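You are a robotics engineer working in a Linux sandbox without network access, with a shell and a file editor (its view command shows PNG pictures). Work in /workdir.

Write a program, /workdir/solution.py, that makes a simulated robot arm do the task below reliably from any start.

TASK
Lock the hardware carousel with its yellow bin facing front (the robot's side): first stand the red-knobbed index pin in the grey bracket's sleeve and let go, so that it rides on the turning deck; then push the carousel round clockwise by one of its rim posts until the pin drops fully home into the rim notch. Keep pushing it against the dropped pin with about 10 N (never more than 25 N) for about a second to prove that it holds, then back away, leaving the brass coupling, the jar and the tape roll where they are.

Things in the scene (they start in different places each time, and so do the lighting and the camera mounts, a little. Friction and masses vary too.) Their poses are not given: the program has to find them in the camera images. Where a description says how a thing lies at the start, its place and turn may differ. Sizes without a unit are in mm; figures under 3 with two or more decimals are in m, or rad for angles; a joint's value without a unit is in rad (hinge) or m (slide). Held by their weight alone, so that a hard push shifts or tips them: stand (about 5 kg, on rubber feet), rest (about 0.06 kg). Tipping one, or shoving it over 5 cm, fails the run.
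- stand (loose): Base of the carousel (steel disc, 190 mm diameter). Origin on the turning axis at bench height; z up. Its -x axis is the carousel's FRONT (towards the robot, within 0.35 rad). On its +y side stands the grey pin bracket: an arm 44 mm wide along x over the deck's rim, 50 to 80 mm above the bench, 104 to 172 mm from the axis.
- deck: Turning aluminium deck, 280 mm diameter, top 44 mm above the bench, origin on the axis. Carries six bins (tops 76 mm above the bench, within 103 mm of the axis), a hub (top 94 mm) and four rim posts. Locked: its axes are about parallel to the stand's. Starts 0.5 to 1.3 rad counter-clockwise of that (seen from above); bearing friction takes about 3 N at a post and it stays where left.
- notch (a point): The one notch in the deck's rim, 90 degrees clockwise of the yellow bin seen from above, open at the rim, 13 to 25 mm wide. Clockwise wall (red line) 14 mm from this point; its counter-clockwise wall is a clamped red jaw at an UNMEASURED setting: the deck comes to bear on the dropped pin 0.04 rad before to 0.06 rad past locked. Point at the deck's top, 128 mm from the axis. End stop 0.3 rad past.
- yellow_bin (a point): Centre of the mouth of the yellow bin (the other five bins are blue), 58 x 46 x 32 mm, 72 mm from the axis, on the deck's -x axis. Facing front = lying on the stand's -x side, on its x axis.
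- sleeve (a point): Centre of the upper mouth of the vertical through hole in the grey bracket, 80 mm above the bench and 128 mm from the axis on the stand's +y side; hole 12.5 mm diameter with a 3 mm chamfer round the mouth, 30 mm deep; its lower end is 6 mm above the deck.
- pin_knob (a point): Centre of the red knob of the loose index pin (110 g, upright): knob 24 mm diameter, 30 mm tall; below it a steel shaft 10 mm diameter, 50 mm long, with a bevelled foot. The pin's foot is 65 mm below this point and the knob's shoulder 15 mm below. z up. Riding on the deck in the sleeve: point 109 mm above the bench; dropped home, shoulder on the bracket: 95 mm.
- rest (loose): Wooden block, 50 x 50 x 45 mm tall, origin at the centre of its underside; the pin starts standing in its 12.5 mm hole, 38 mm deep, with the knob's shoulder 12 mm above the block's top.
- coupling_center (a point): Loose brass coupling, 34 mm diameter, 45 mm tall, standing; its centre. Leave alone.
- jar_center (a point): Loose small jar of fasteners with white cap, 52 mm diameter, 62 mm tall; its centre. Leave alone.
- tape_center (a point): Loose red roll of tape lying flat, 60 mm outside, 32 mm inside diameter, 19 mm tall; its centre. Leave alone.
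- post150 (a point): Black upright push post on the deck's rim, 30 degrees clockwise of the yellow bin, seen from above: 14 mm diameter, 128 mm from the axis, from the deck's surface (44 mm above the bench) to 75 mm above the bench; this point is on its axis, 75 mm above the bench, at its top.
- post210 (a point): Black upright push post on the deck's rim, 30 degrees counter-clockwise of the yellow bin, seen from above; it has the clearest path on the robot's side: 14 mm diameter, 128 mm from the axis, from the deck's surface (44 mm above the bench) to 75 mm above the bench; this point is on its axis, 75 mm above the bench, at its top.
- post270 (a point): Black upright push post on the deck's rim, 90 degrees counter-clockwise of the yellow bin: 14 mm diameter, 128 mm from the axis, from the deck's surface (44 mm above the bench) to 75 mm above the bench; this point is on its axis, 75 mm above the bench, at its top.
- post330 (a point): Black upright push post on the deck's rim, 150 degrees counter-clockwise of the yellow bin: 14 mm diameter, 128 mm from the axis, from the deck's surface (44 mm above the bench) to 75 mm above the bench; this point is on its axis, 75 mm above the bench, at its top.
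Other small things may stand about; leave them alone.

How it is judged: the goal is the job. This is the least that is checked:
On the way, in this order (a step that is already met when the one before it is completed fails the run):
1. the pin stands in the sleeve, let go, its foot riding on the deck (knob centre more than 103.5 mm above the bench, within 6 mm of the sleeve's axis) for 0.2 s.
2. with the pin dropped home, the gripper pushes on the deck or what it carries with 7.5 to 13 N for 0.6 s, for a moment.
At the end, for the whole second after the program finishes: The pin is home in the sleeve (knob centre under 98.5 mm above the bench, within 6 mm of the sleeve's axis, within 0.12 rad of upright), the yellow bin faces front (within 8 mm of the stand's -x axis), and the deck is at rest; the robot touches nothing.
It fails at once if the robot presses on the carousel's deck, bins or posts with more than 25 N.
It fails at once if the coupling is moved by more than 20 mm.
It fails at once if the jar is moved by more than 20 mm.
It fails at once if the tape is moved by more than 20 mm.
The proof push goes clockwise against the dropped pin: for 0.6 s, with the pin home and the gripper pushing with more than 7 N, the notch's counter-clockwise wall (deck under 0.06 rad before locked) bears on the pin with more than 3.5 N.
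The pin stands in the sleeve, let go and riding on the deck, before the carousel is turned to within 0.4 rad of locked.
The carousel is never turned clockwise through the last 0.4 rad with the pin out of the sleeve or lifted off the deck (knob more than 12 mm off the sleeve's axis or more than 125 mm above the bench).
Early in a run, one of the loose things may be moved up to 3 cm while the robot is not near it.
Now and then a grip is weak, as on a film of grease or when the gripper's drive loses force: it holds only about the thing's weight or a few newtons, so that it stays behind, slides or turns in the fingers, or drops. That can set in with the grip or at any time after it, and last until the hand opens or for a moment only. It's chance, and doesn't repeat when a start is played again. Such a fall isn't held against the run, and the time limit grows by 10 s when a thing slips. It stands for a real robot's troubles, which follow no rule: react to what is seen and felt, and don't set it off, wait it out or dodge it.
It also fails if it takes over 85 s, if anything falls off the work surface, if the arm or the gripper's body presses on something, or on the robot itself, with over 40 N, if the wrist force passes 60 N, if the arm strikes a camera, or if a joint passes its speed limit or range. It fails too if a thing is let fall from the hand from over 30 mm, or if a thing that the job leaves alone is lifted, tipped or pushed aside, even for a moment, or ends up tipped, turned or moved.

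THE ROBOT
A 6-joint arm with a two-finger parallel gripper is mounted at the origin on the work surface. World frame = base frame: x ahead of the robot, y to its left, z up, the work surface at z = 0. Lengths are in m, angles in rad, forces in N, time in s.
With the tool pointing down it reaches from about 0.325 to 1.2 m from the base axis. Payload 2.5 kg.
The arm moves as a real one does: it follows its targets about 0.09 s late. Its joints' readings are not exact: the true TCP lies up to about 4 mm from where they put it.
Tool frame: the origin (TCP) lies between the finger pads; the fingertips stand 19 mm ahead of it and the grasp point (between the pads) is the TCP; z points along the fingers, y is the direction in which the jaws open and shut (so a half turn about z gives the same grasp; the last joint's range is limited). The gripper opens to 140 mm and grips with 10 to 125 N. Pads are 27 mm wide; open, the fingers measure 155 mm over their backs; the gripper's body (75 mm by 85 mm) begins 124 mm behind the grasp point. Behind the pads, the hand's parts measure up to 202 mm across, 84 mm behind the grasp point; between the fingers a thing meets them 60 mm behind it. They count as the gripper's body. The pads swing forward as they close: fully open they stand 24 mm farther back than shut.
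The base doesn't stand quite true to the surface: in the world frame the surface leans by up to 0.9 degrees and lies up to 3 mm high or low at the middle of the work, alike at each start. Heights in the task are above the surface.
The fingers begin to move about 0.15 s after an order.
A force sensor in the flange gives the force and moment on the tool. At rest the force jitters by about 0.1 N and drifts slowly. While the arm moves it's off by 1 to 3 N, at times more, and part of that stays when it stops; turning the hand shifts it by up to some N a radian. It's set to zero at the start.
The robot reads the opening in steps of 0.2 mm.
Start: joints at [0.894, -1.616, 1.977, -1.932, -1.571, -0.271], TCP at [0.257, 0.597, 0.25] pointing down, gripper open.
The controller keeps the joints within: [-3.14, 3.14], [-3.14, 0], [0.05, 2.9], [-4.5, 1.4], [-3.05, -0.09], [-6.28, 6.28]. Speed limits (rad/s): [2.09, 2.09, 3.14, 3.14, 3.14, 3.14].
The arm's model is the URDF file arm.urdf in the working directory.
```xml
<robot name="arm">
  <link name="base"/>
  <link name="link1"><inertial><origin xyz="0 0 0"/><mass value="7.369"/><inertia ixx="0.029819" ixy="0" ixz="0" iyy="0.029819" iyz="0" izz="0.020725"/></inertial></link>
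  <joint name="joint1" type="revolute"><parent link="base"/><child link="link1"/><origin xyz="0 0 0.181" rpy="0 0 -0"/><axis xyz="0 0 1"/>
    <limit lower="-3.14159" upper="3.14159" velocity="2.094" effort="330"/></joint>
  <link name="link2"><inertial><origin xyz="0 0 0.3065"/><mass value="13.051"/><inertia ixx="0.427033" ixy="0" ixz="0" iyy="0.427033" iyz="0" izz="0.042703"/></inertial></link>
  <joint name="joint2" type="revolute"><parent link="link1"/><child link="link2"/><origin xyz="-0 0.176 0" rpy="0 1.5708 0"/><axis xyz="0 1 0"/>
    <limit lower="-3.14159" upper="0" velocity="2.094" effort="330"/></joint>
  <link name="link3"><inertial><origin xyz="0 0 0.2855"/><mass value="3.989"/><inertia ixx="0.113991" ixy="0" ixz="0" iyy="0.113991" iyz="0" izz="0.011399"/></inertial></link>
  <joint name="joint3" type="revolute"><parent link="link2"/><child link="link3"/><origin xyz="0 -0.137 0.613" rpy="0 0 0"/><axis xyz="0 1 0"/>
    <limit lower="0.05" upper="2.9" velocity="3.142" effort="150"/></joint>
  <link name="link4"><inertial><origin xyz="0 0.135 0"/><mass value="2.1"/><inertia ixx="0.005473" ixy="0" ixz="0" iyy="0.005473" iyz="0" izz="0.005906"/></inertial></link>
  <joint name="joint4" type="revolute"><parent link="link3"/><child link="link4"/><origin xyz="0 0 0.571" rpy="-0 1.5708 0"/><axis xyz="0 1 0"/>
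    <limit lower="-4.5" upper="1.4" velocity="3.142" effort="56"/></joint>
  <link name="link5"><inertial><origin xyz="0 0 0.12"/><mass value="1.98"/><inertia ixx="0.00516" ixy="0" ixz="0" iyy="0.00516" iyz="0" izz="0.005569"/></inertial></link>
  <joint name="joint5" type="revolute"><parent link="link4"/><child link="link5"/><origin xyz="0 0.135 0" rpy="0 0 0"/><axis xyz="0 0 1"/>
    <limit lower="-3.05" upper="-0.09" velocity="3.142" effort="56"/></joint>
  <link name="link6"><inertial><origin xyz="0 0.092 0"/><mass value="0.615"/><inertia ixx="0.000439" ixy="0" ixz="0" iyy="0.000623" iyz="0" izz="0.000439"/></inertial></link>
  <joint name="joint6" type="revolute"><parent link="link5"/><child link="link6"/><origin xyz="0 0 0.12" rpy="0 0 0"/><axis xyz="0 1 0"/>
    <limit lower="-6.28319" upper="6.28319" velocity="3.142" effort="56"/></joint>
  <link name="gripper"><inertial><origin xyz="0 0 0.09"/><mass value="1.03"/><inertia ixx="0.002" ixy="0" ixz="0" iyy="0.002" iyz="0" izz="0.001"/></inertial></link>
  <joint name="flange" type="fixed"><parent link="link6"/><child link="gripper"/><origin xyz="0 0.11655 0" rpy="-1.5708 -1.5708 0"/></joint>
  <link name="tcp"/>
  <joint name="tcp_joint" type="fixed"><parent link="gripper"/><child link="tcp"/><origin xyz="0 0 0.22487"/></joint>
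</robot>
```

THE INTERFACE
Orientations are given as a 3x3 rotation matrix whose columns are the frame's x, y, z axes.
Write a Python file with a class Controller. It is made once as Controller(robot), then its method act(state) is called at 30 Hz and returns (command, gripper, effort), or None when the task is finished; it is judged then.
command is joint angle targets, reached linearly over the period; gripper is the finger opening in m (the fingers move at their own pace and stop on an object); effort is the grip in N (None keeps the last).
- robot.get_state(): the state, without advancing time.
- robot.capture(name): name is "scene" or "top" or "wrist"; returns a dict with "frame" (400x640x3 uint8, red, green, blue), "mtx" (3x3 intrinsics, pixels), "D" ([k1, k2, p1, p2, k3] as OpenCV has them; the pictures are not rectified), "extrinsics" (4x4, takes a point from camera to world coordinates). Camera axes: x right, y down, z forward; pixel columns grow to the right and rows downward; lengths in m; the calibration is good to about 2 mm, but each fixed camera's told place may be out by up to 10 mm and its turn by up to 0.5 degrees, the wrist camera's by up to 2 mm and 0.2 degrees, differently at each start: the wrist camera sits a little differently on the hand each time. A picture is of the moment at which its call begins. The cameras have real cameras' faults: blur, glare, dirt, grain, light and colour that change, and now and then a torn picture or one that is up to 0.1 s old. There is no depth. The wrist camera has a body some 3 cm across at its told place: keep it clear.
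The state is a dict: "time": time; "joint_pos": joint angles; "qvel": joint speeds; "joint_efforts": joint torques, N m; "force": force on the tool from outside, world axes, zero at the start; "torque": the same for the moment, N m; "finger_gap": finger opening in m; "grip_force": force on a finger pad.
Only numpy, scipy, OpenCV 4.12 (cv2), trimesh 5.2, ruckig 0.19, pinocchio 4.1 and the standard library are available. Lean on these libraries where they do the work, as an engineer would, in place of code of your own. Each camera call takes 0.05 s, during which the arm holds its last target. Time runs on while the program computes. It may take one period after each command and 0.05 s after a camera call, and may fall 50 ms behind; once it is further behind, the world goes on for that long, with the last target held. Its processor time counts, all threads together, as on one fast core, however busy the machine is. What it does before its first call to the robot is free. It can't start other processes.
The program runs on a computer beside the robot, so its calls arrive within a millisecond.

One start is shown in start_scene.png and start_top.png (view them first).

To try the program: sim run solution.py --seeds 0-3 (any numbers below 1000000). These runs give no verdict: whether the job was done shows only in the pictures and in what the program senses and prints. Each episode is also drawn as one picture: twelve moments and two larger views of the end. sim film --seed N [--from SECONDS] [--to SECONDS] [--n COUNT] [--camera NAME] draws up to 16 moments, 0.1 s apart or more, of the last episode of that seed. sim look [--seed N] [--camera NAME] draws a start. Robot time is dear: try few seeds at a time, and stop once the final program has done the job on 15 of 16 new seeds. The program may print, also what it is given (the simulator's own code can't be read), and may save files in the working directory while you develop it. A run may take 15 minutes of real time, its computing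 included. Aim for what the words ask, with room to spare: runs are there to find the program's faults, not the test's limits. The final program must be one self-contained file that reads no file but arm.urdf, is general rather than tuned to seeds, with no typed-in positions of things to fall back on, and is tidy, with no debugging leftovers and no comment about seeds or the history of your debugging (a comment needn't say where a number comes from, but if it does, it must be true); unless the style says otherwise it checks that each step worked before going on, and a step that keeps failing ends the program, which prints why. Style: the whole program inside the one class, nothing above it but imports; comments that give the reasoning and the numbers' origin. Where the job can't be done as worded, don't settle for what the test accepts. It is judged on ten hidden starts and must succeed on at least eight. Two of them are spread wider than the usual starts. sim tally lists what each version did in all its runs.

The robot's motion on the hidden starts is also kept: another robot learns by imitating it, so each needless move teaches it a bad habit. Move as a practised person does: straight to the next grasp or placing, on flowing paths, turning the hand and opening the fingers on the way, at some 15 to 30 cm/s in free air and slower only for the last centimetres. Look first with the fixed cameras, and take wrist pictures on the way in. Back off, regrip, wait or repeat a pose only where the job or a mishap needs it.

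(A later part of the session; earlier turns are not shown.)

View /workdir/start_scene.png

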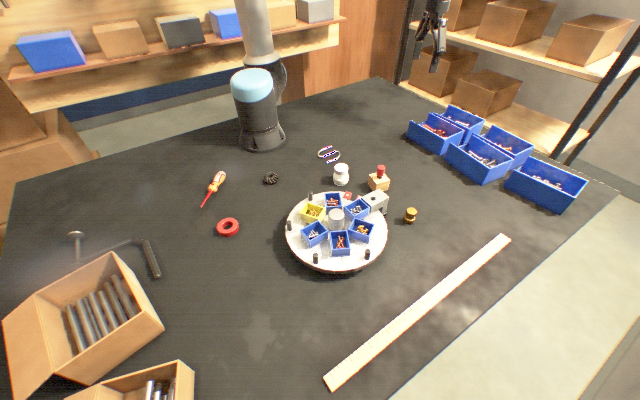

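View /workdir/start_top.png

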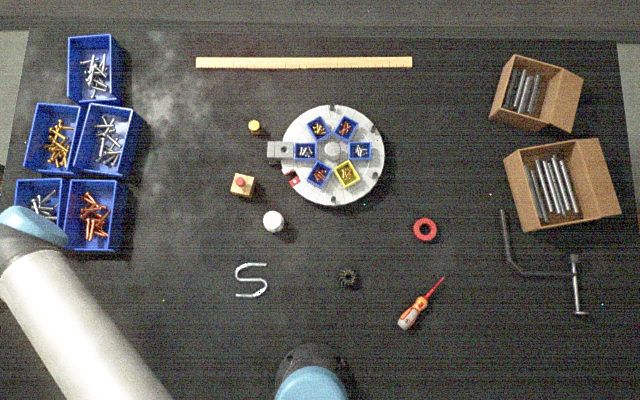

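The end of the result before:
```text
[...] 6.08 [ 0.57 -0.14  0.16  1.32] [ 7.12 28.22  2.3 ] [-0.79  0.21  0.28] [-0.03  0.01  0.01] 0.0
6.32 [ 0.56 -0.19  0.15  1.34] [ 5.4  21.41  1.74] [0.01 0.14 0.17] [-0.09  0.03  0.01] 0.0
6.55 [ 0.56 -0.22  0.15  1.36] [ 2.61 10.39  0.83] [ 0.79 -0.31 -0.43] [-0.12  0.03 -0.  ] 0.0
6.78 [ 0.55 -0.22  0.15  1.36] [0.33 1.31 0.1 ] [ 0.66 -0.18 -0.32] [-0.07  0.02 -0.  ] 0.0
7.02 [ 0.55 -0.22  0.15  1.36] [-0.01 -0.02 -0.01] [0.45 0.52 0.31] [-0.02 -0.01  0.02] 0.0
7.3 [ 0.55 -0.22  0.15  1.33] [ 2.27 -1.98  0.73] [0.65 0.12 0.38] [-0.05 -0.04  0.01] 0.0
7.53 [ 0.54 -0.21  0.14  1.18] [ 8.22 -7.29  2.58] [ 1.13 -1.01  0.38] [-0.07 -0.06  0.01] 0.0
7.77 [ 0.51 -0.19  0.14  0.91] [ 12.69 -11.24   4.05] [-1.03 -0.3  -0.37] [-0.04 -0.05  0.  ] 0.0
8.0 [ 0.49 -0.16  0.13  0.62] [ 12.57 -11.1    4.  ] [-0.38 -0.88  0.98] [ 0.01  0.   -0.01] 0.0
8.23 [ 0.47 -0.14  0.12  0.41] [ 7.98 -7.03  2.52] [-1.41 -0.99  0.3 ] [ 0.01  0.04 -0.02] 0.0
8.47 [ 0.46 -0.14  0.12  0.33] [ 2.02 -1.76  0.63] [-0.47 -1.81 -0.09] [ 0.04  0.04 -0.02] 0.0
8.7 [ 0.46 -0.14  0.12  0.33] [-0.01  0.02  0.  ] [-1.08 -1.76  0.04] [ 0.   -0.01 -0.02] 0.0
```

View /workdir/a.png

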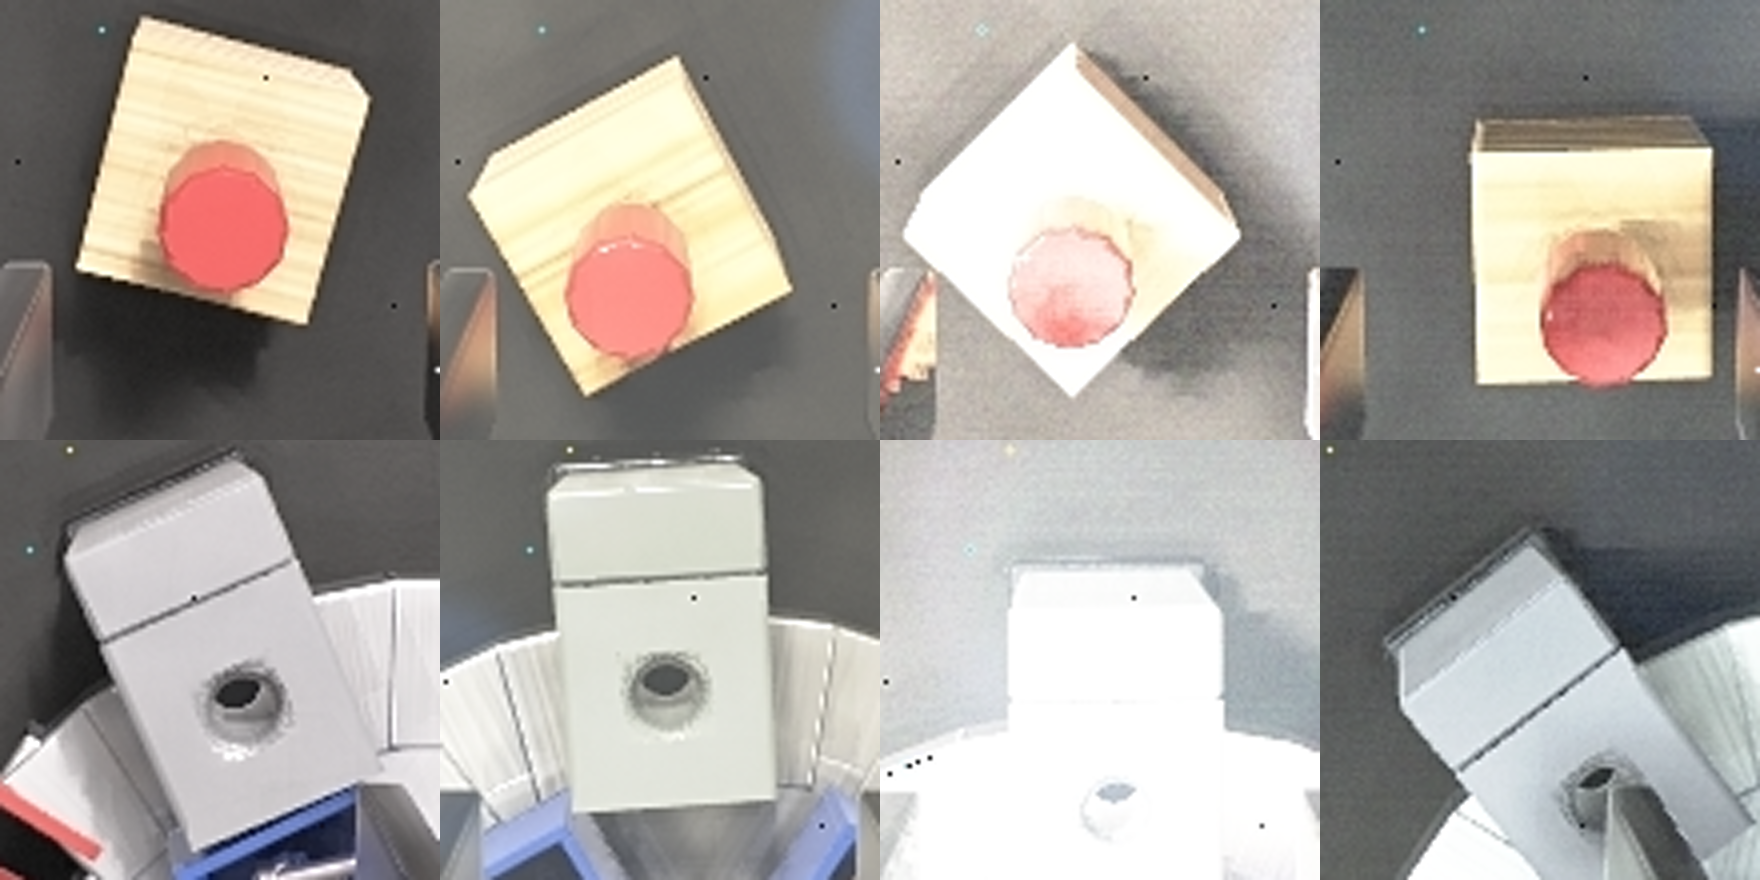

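```bash
cd /workdir; cat > vis.py <<'E'
import cv2
import numpy as np
class Controller:
    DECK_R, DECK_Z, BIN_Z, POST_R, BRACKET_Z = .140, .044, .076, .128, .080
    KNOB_R, KNOB_HALF, FOOT = .012, .015, .065
    GREY = np.array([1, 1, 1]) / 3
    BLUE = np.array([-.75, -.25, 1])
    YELLOW = np.array([.5, .5, -1])
    RED = np.array([1, -1.5, .5])

    @staticmethod
    def project(pic, points):
        pose, mtx = pic["extrinsics"], pic["mtx"]
        k1, k2, p1, p2, k3 = pic["D"]
        cam = (points - pose[:3, 3]) @ pose[:3, :3]
        depth = np.maximum(cam[..., 2], .01)
        x, y = cam[..., 0] / depth, cam[..., 1] / depth
        r2 = np.minimum(x * x + y * y, 1.2)
        radial = 1 + r2 * (k1 + r2 * (k2 + r2 * k3))
        u = x * radial + 2 * p1 * x * y + p2 * (r2 + 2 * x * x)
        v = y * radial + p1 * (r2 + 2 * y * y) + 2 * p2 * x * y
        return np.stack([mtx[0, 0] * u + mtx[0, 2], mtx[1, 1] * v + mtx[1, 2]], -1)

    @staticmethod
    def sample(pic, pixels):
        return cv2.remap(pic["image"], pixels.astype(np.float32), None, cv2.INTER_LINEAR,
                         borderMode=cv2.BORDER_REPLICATE)

    @staticmethod
    def visible(pic, pixels):
        u, v = pixels[..., 0], pixels[..., 1]
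        seen = (u > 4) & (u < 635) & (v > 4) & (v < 395)
        if "jaws" in pic:
            side = np.abs(u - 325)
            seen &= (side < pic["jaws"] - 3) & (v < 360) | (v < 210) | (side > pic["jaws"] + 45) & (v < 245)
        return seen

    @staticmethod
    def heading(angle):
        return np.stack([np.cos(angle), np.sin(angle), np.zeros_like(angle)], -1)

    def carousel_outline(self, pose, eye):
        rows = []
        def add(frame, points, normals, colour, signed=True):
            points = np.atleast_2d(points)
            rows.append(np.column_stack([points, np.broadcast_to(normals, points.shape),
                np.broadcast_to([*colour, signed, frame], (len(points), 5))]))
        def local_eye(angle):
            return (eye - pose[:3]) @ self.spin(angle)
        up = np.array([0, 0, 1.])
        a = np.radians(np.arange(0, 360, 5.))
        apart = lambda b: np.abs((a - b + np.pi) % (2 * np.pi) - np.pi)
        out = self.heading(a[(apart(np.pi / 2) > .25) & (apart(np.pi / 2 + pose[4] - pose[3]) > .33)])
        add(3, self.DECK_R * out + self.DECK_Z * up, out, self.GREY)
        e = local_eye(pose[3])
        for k in range(6):
            radial, across = self.heading(k * np.pi / 3), self.heading(k * np.pi / 3 + np.pi / 2)
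            for normal, middle, run in ((radial, .101 * radial, .017 * across),
                                        (across, .082 * radial + .023 * across, .014 * radial),
                                        (-across, .082 * radial - .023 * across, .014 * radial)):
                z = self.DECK_Z if normal @ (e - middle) > 0 else self.BIN_Z
                add(3, middle + z * up + np.linspace(-1, 1, 4)[:, None] * run, normal, self.YELLOW if k == 3 else self.BLUE)
        e = local_eye(pose[4])
        x, y = np.eye(3)[:2]
        for normal, middle, run, n in ((x, .022 * x + .138 * y, .03 * y, 10), (-x, -.022 * x + .138 * y, .03 * y, 10),
                                    (y, .172 * y, .018 * x, 8), (-y, .104 * y, .018 * x, 8)):
            add(4, middle + self.BRACKET_Z * up + np.linspace(-1, 1, n)[:, None] * run, normal, self.GREY, False)
        out = self.heading(np.radians(np.arange(0, 360, 22.5)))
        ray = self.POST_R * y + .077 * up - e
        shift = ray / -ray[2] * .027 * [1, 1, 0]
        for z, offset in ((.077, shift), (.050, -shift)):
            keep = np.linalg.norm(.00625 * out + offset, axis=1) < .00625
            if keep.any():
                add(4, self.POST_R * y + z * up + .00625 * out[keep], out[keep], -self.GREY)
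        rows = np.vstack(rows)
        frame = rows[:, 10].astype(int)
        def place(p):
            c, s = np.cos(p[frame]), np.sin(p[frame])
            turn = lambda v: np.column_stack([c * v[:, 0] - s * v[:, 1], s * v[:, 0] + c * v[:, 1], v[:, 2]])
            return turn(rows[:, :3]) + p[:3], turn(rows[:, 3:6])
        return place, rows[:, 6:9], rows[:, 9] > 0

    @staticmethod
    def spin(a):
        c, s = np.cos(a), np.sin(a)
        return np.array([[c, -s, 0], [s, c, 0], [0, 0, 1]])

    def disc_outline(self, pose, eye):
        out = self.heading(np.radians(np.arange(0, 360, 10.)))
        ring = .98 * self.KNOB_R * out + [0, 0, self.KNOB_HALF]
        return (lambda p: (ring + p[:3], out)), np.tile(self.RED, (36, 1)), np.ones(36, bool)

    def trace(self, pic, place, pose):
        points, normals = place(pose)
        pixels = self.project(pic, points)
        along = self.project(pic, points + 1e-4 * np.cross([0, 0, 1], normals)) - pixels
        normal = along[:, ::-1] * [1, -1] / np.linalg.norm(along, axis=1, keepdims=True)
        normal *= np.sign(np.sum(normal * (self.project(pic, points + 1e-4 * normals) - pixels), 1))[:, None]
        return pixels, normal

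    def jacobian(self, pic, place, pose, pixels):
        return np.stack([(self.project(pic, place(pose + step)[0]) - pixels) / 1e-5
                         for step in 1e-5 * np.eye(len(pose))], -1)

    def match(self, pic, pixels, normal, colour, signed, reach):
        step = self.sample(pic, pixels - reach * normal) - self.sample(pic, pixels + reach * normal)
        step = np.einsum("knc,nc->kn", step, colour.astype(np.float32))
        step = np.where(signed, step, .7 * np.abs(step))
        seen = self.visible(pic, pixels)
        return np.sum(seen * step / (np.abs(step) + 20), 1) / np.maximum(seen.sum(1), .4 * len(signed))

    def search(self, pic, outline, pose, span, step):
        place, colour, signed = outline(pose, pic["extrinsics"][:3, 3])
        pixels, normal = self.trace(pic, place, pose)
        jac = self.jacobian(pic, place, pose, pixels)[:, :, :2]
        ticks = step * np.arange(-round(span / step), round(span / step) + 1)
        grid = np.stack(np.meshgrid(ticks, ticks), -1).reshape(-1, 2)
        grid = grid[np.linalg.norm(grid, axis=1) <= span]
        moved = pixels + (grid @ jac.reshape(-1, 2).T).reshape(len(grid), -1, 2)
        reach = max(1.5, .8 * step * np.abs(jac).max(axis=(1, 2)).mean())
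        best = np.argmax(self.match(pic, moved.astype(np.float32), normal.astype(np.float32), colour, signed, reach))
        return pose + np.r_[grid[best], np.zeros(len(pose) - 2)]

    def fit(self, pic, outline, pose, spread, reaches=(6, 4, 2.5, 2)):
        start, pose = pose, pose.copy()
        place, colour, signed = outline(pose, pic["extrinsics"][:3, 3])
        prior = np.diag(np.asarray(spread, float) ** -2)
        for reach in reaches:
            pixels, normal = self.trace(pic, place, pose)
            jac = np.einsum("ni,nik->nk", normal, self.jacobian(pic, place, pose, pixels))
            ticks = np.arange(-reach - 1, reach + 1.1, .5)
            profile = np.einsum("nkc,nc->nk", self.sample(pic, pixels[:, None] + ticks[:, None] * normal[:, None]), colour)
            edge = profile[:, :-2] - profile[:, 2:]
            edge = np.where(signed[:, None], edge, np.abs(edge))
            peak = 1 + np.argmax(edge[:, 1:-1] * (1 - .4 * (ticks[2:-2] / reach) ** 2), 1)
            left, mid, right = (edge[np.arange(len(peak)), peak + k] for k in (-1, 0, 1))
            offset = ticks[1 + peak] + .25 * np.clip((right - left) / np.maximum(2 * mid - left - right, 1e-3), -2, 2)
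            seen = self.visible(pic, pixels)
            strength = seen * np.clip((mid - 2) / 8, 0, 1)
            delta = np.zeros(len(pose))
            for _ in range(4):
                miss = offset - jac @ delta
                weight = strength / (1 + (miss / (.3 * reach)) ** 2) ** 2
                info = jac.T @ (weight[:, None] * jac) + prior
                delta = np.linalg.solve(info, jac.T @ (weight * offset) + prior @ (start - pose))
            pose += delta
        good = (strength > .3) & (np.abs(miss) < 1.2)
        self.dbg = (pixels, good, seen)
        return pose, good.sum() / max(seen.sum(), .3 * len(seen)), np.sqrt(np.diag(np.linalg.inv(info)))

    def bench_view(self, pic, z):
        x, y = np.meshgrid(np.arange(.22, .9, .003), np.arange(-.45, .55, .003), indexing="ij")
        points = np.stack([x, y, np.full_like(x, z)], -1)
        return self.sample(pic, self.project(pic, points)), points

    def survey_carousel(self, pic):
        view, points = self.bench_view(pic, self.DECK_Z)
        grey = cv2.GaussianBlur(view.mean(2), (0, 0), 1)
        gx, gy = cv2.Sobel(grey, -1, 0, 1), cv2.Sobel(grey, -1, 1, 0)
        size = np.hypot(gx, gy) + 30
        a, b = np.mgrid[-50:51, -50:51] * .003
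        ring = np.exp(-((np.hypot(a, b) - self.DECK_R) / .003) ** 2)
        score = -cv2.filter2D(gx / size, -1, ring * a) - cv2.filter2D(gy / size, -1, ring * b)
        pose = np.r_[points.reshape(-1, 3)[score.argmax(), :2], 0, 0, 0]
        for index, angles in ((3, np.arange(-.5, 2.3, .04)), (4, np.arange(-.7, .7, .02))):
            scores = []
            for pose[index] in angles:
                place, colour, signed = self.carousel_outline(pose, pic["extrinsics"][:3, 3])
                pixels, normal = self.trace(pic, place, pose)
                keep = (np.ptp(colour,axis=1)>0) if index==3 else ~signed | (colour[:,0]<0)&(np.ptp(colour,axis=1)==0)
                scores.append(self.match(pic, pixels[None,keep], normal[keep], colour[keep], signed[keep], 1.5)[0])
            pose[index] = angles[np.argmax(scores)]
        return self.fit(pic, self.carousel_outline, pose, [.02, .02, .003, .1, .1], (2.5, 2, 2))
E
cat > t1.py <<'E'
import pickle,glob,cv2,numpy as np,time
from vis import Controller
cv2.setNumThreads(1)
c=Controller();np.set_printoptions(precision=4,suppress=True,linewidth=150)
def prep(p,st=None):
    p['image']=cv2.GaussianBlur(p['frame'].astype(np.float32),(0,0),.7)
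    if st: p['jaws']=st['finger_gap']*800
    return p
def draw(p,s=3,w=None):
    im=cv2.resize(p['frame'][...,::-1],None,fx=s,fy=s,interpolation=cv2.INTER_CUBIC)
    for u,g,v in zip(*c.dbg):
        if v: cv2.circle(im,tuple(((u+.5)*s).astype(int)),1,(0,255,0) if g else (0,0,255),-1)
    if w: im=cv2.getRectSubPix(im,(w,w),tuple(map(float,(np.median(c.dbg[0],0)*s).round())))
    return im
if __name__=='__main__':
  S=[];ims=[]
  for f in sorted(glob.glob('data/start*')):
    d=pickle.load(open(f,'rb'));r=[]
    for n in('top','scene'):
        t=time.time();r.append(c.survey_carousel(prep(d[n][0])));t=time.time()-t;ims.append(draw(d[n][0],3,440))
    print(r[0][0],r[1][0]-r[0][0],'%.2f %.2f %.3f'%(r[0][1],r[1][1],t));S.append(r[0][0])
  cv2.imwrite('a.png',np.vstack([np.hstack(ims[i:i+4]) for i in (0,16,24)]))
  ims=[]
  for f,k in zip(sorted(glob.glob('data/exp*')),(4,2,0,1)):
    print(S[k])
    for tag,n,p,st in pickle.load(open(f,'rb'))[0][2:5]:
        prep(p,st);t=time.time();q=c.search(p,c.carousel_outline,S[k],.045,.004);t1=time.time();r=c.fit(p,c.carousel_outline,q,[.02,.02,.008,.03,.03]);print(tag,r[0],round(r[1],2),r[2],round(t1-t,3),round(time.time()-t1,3));ims.append(draw(p,1))
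  cv2.imwrite('b.png',np.vstack([np.hstack(ims[i:i+3]) for i in range(0,12,3)]))
E
OMP_NUM_THREADS=1 python t1.py
```

View /workdir/a.png

View /workdir/b.png

```text
[ 0.5858 -0.0292  0.0026  0.8058 -0.3413] [-0.0149  0.003   0.0007 -0.005  -0.0133] 0.83 0.72 0.149
[ 0.5691 -0.0379  0.001   1.0681  0.3012] [ 0.014  -0.0167 -0.0016 -0.002   0.0161] 0.87 0.94 0.142
[ 0.5795 -0.0967  0.0025  0.6931 -0.2802] [-0.0121  0.0035 -0.0004  0.0084 -0.0133] 0.91 0.93 0.143
[ 0.586  -0.0569  0.0003  0.6872 -0.3044] [0.0009 0.004  0.0021 0.0092 0.0026] 0.81 0.77 0.143
[ 0.5867 -0.1071  0.0035  0.6343  0.057 ] [ 0.0003  0.0067 -0.0031  0.0029 -0.0096] 0.86 0.95 0.189
[ 0.5243 -0.1856  0.0016  0.3913 -0.1589] [ 0.0022 -0.0025  0.0016  0.0049 -0.0089] 0.92 0.85 0.135
[ 0.5857 -0.0295  0.0022  1.2132 -0.0799] [0.0052 0.0031 0.0018 0.0004 0.0011] 0.88 0.89 0.133
[ 0.5584 -0.054   0.0008  1.3993  0.2096] [ 0.0086  0.0005 -0.0019 -0.0112 -0.0173] 0.84 0.92 0.133
[ 0.5669 -0.1239  0.0027  0.5567 -0.1936] [-0.003   0.0051  0.0011 -0.0162 -0.023 ] 0.85 0.93 0.134
[ 0.6052 -0.105   0.0021  1.2611  0.1781] [-0.0123 -0.0001  0.0025  0.0086  0.0178] 0.76 0.94 0.135
[ 0.5367 -0.1568  0.0006  0.6604 -0.2478] [0.0051 0.0063 0.003  0.0014 0.0014] 0.93 0.93 0.134
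[ 0.5864 -0.0687  0.0016  0.5446 -0.2364] [ 0.0054 -0.0076 -0.0046  0.0169 -0.0024] 0.80 0.96 0.137
[ 0.535  -0.1906 -0.0001  0.2918 -0.3635] [ 0.0103 -0.0054  0.0029  0.0028  0.027 ] 0.44 0.92 0.140
[ 0.585  -0.083   0.0023  0.3956 -0.1619] [-0.0126 -0.0049  0.0002 -0.0041 -0.0199] 0.94 0.95 0.140
[ 0.5867 -0.1071  0.0035  0.6343  0.057 ]
sl17 [ 0.6086 -0.1063  0.0025  0.6421  0.0605] 0.91 [0.0003 0.0003 0.0008 0.0047 0.0028] 0.006 0.004
post [ 0.6078 -0.1069  0.0017  0.6406  0.057 ] 0.8 [0.0002 0.0002 0.0004 0.003  0.03  ] 0.005 0.004
end [ 0.6078 -0.1071  0.0027  0.6378  0.057 ] 0.83 [0.0002 0.0002 0.0004 0.0027 0.03  ] 0.005 0.004
[ 0.5795 -0.0967  0.0025  0.6931 -0.2802]
sl17 [ 0.5854 -0.0867 -0.0008  0.693  -0.2816] 0.82 [0.0004 0.0004 0.0016 0.0078 0.0036] 0.005 0.004
post [ 0.5852 -0.087   0.0014  0.699  -0.2802] 0.8 [0.0002 0.0002 0.0004 0.0032 0.03  ] 0.005 0.004
end [ 0.5835 -0.087   0.0019  0.6981 -0.2802] 0.84 [0.0002 0.0002 0.0004 0.0028 0.03  ] 0.005 0.004
[ 0.5858 -0.0292  0.0026  0.8058 -0.3413]
sl17 [ 0.5847 -0.0436  0.0054  0.8058 -0.3362] 0.39 [0.0007 0.0008 0.0027 0.03   0.0055] 0.005 0.004
post [ 0.5836 -0.0457  0.0024  0.832  -0.3413] 0.7 [0.0002 0.0003 0.0005 0.0044 0.03  ] 0.004 0.004
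end [ 0.5854 -0.0448  0.0014  0.8329 -0.3413] 0.51 [0.0003 0.0002 0.0005 0.0032 0.03  ] 0.005 0.004
[ 0.5691 -0.0379  0.001   1.0681  0.3012]
sl17 [ 0.6029 -0.0602  0.0011  1.0665  0.3174] 0.88 [0.0003 0.0003 0.0009 0.0055 0.0027] 0.005 0.004
post [ 0.6027 -0.0609  0.0011  1.0721  0.3012] 0.9 [0.0002 0.0002 0.0004 0.0023 0.03  ] 0.005 0.004
end [ 0.6019 -0.06    0.0019  1.0715  0.3012] 0.93 [0.0002 0.0002 0.0004 0.0022 0.03  ] 0.005 0.004
```

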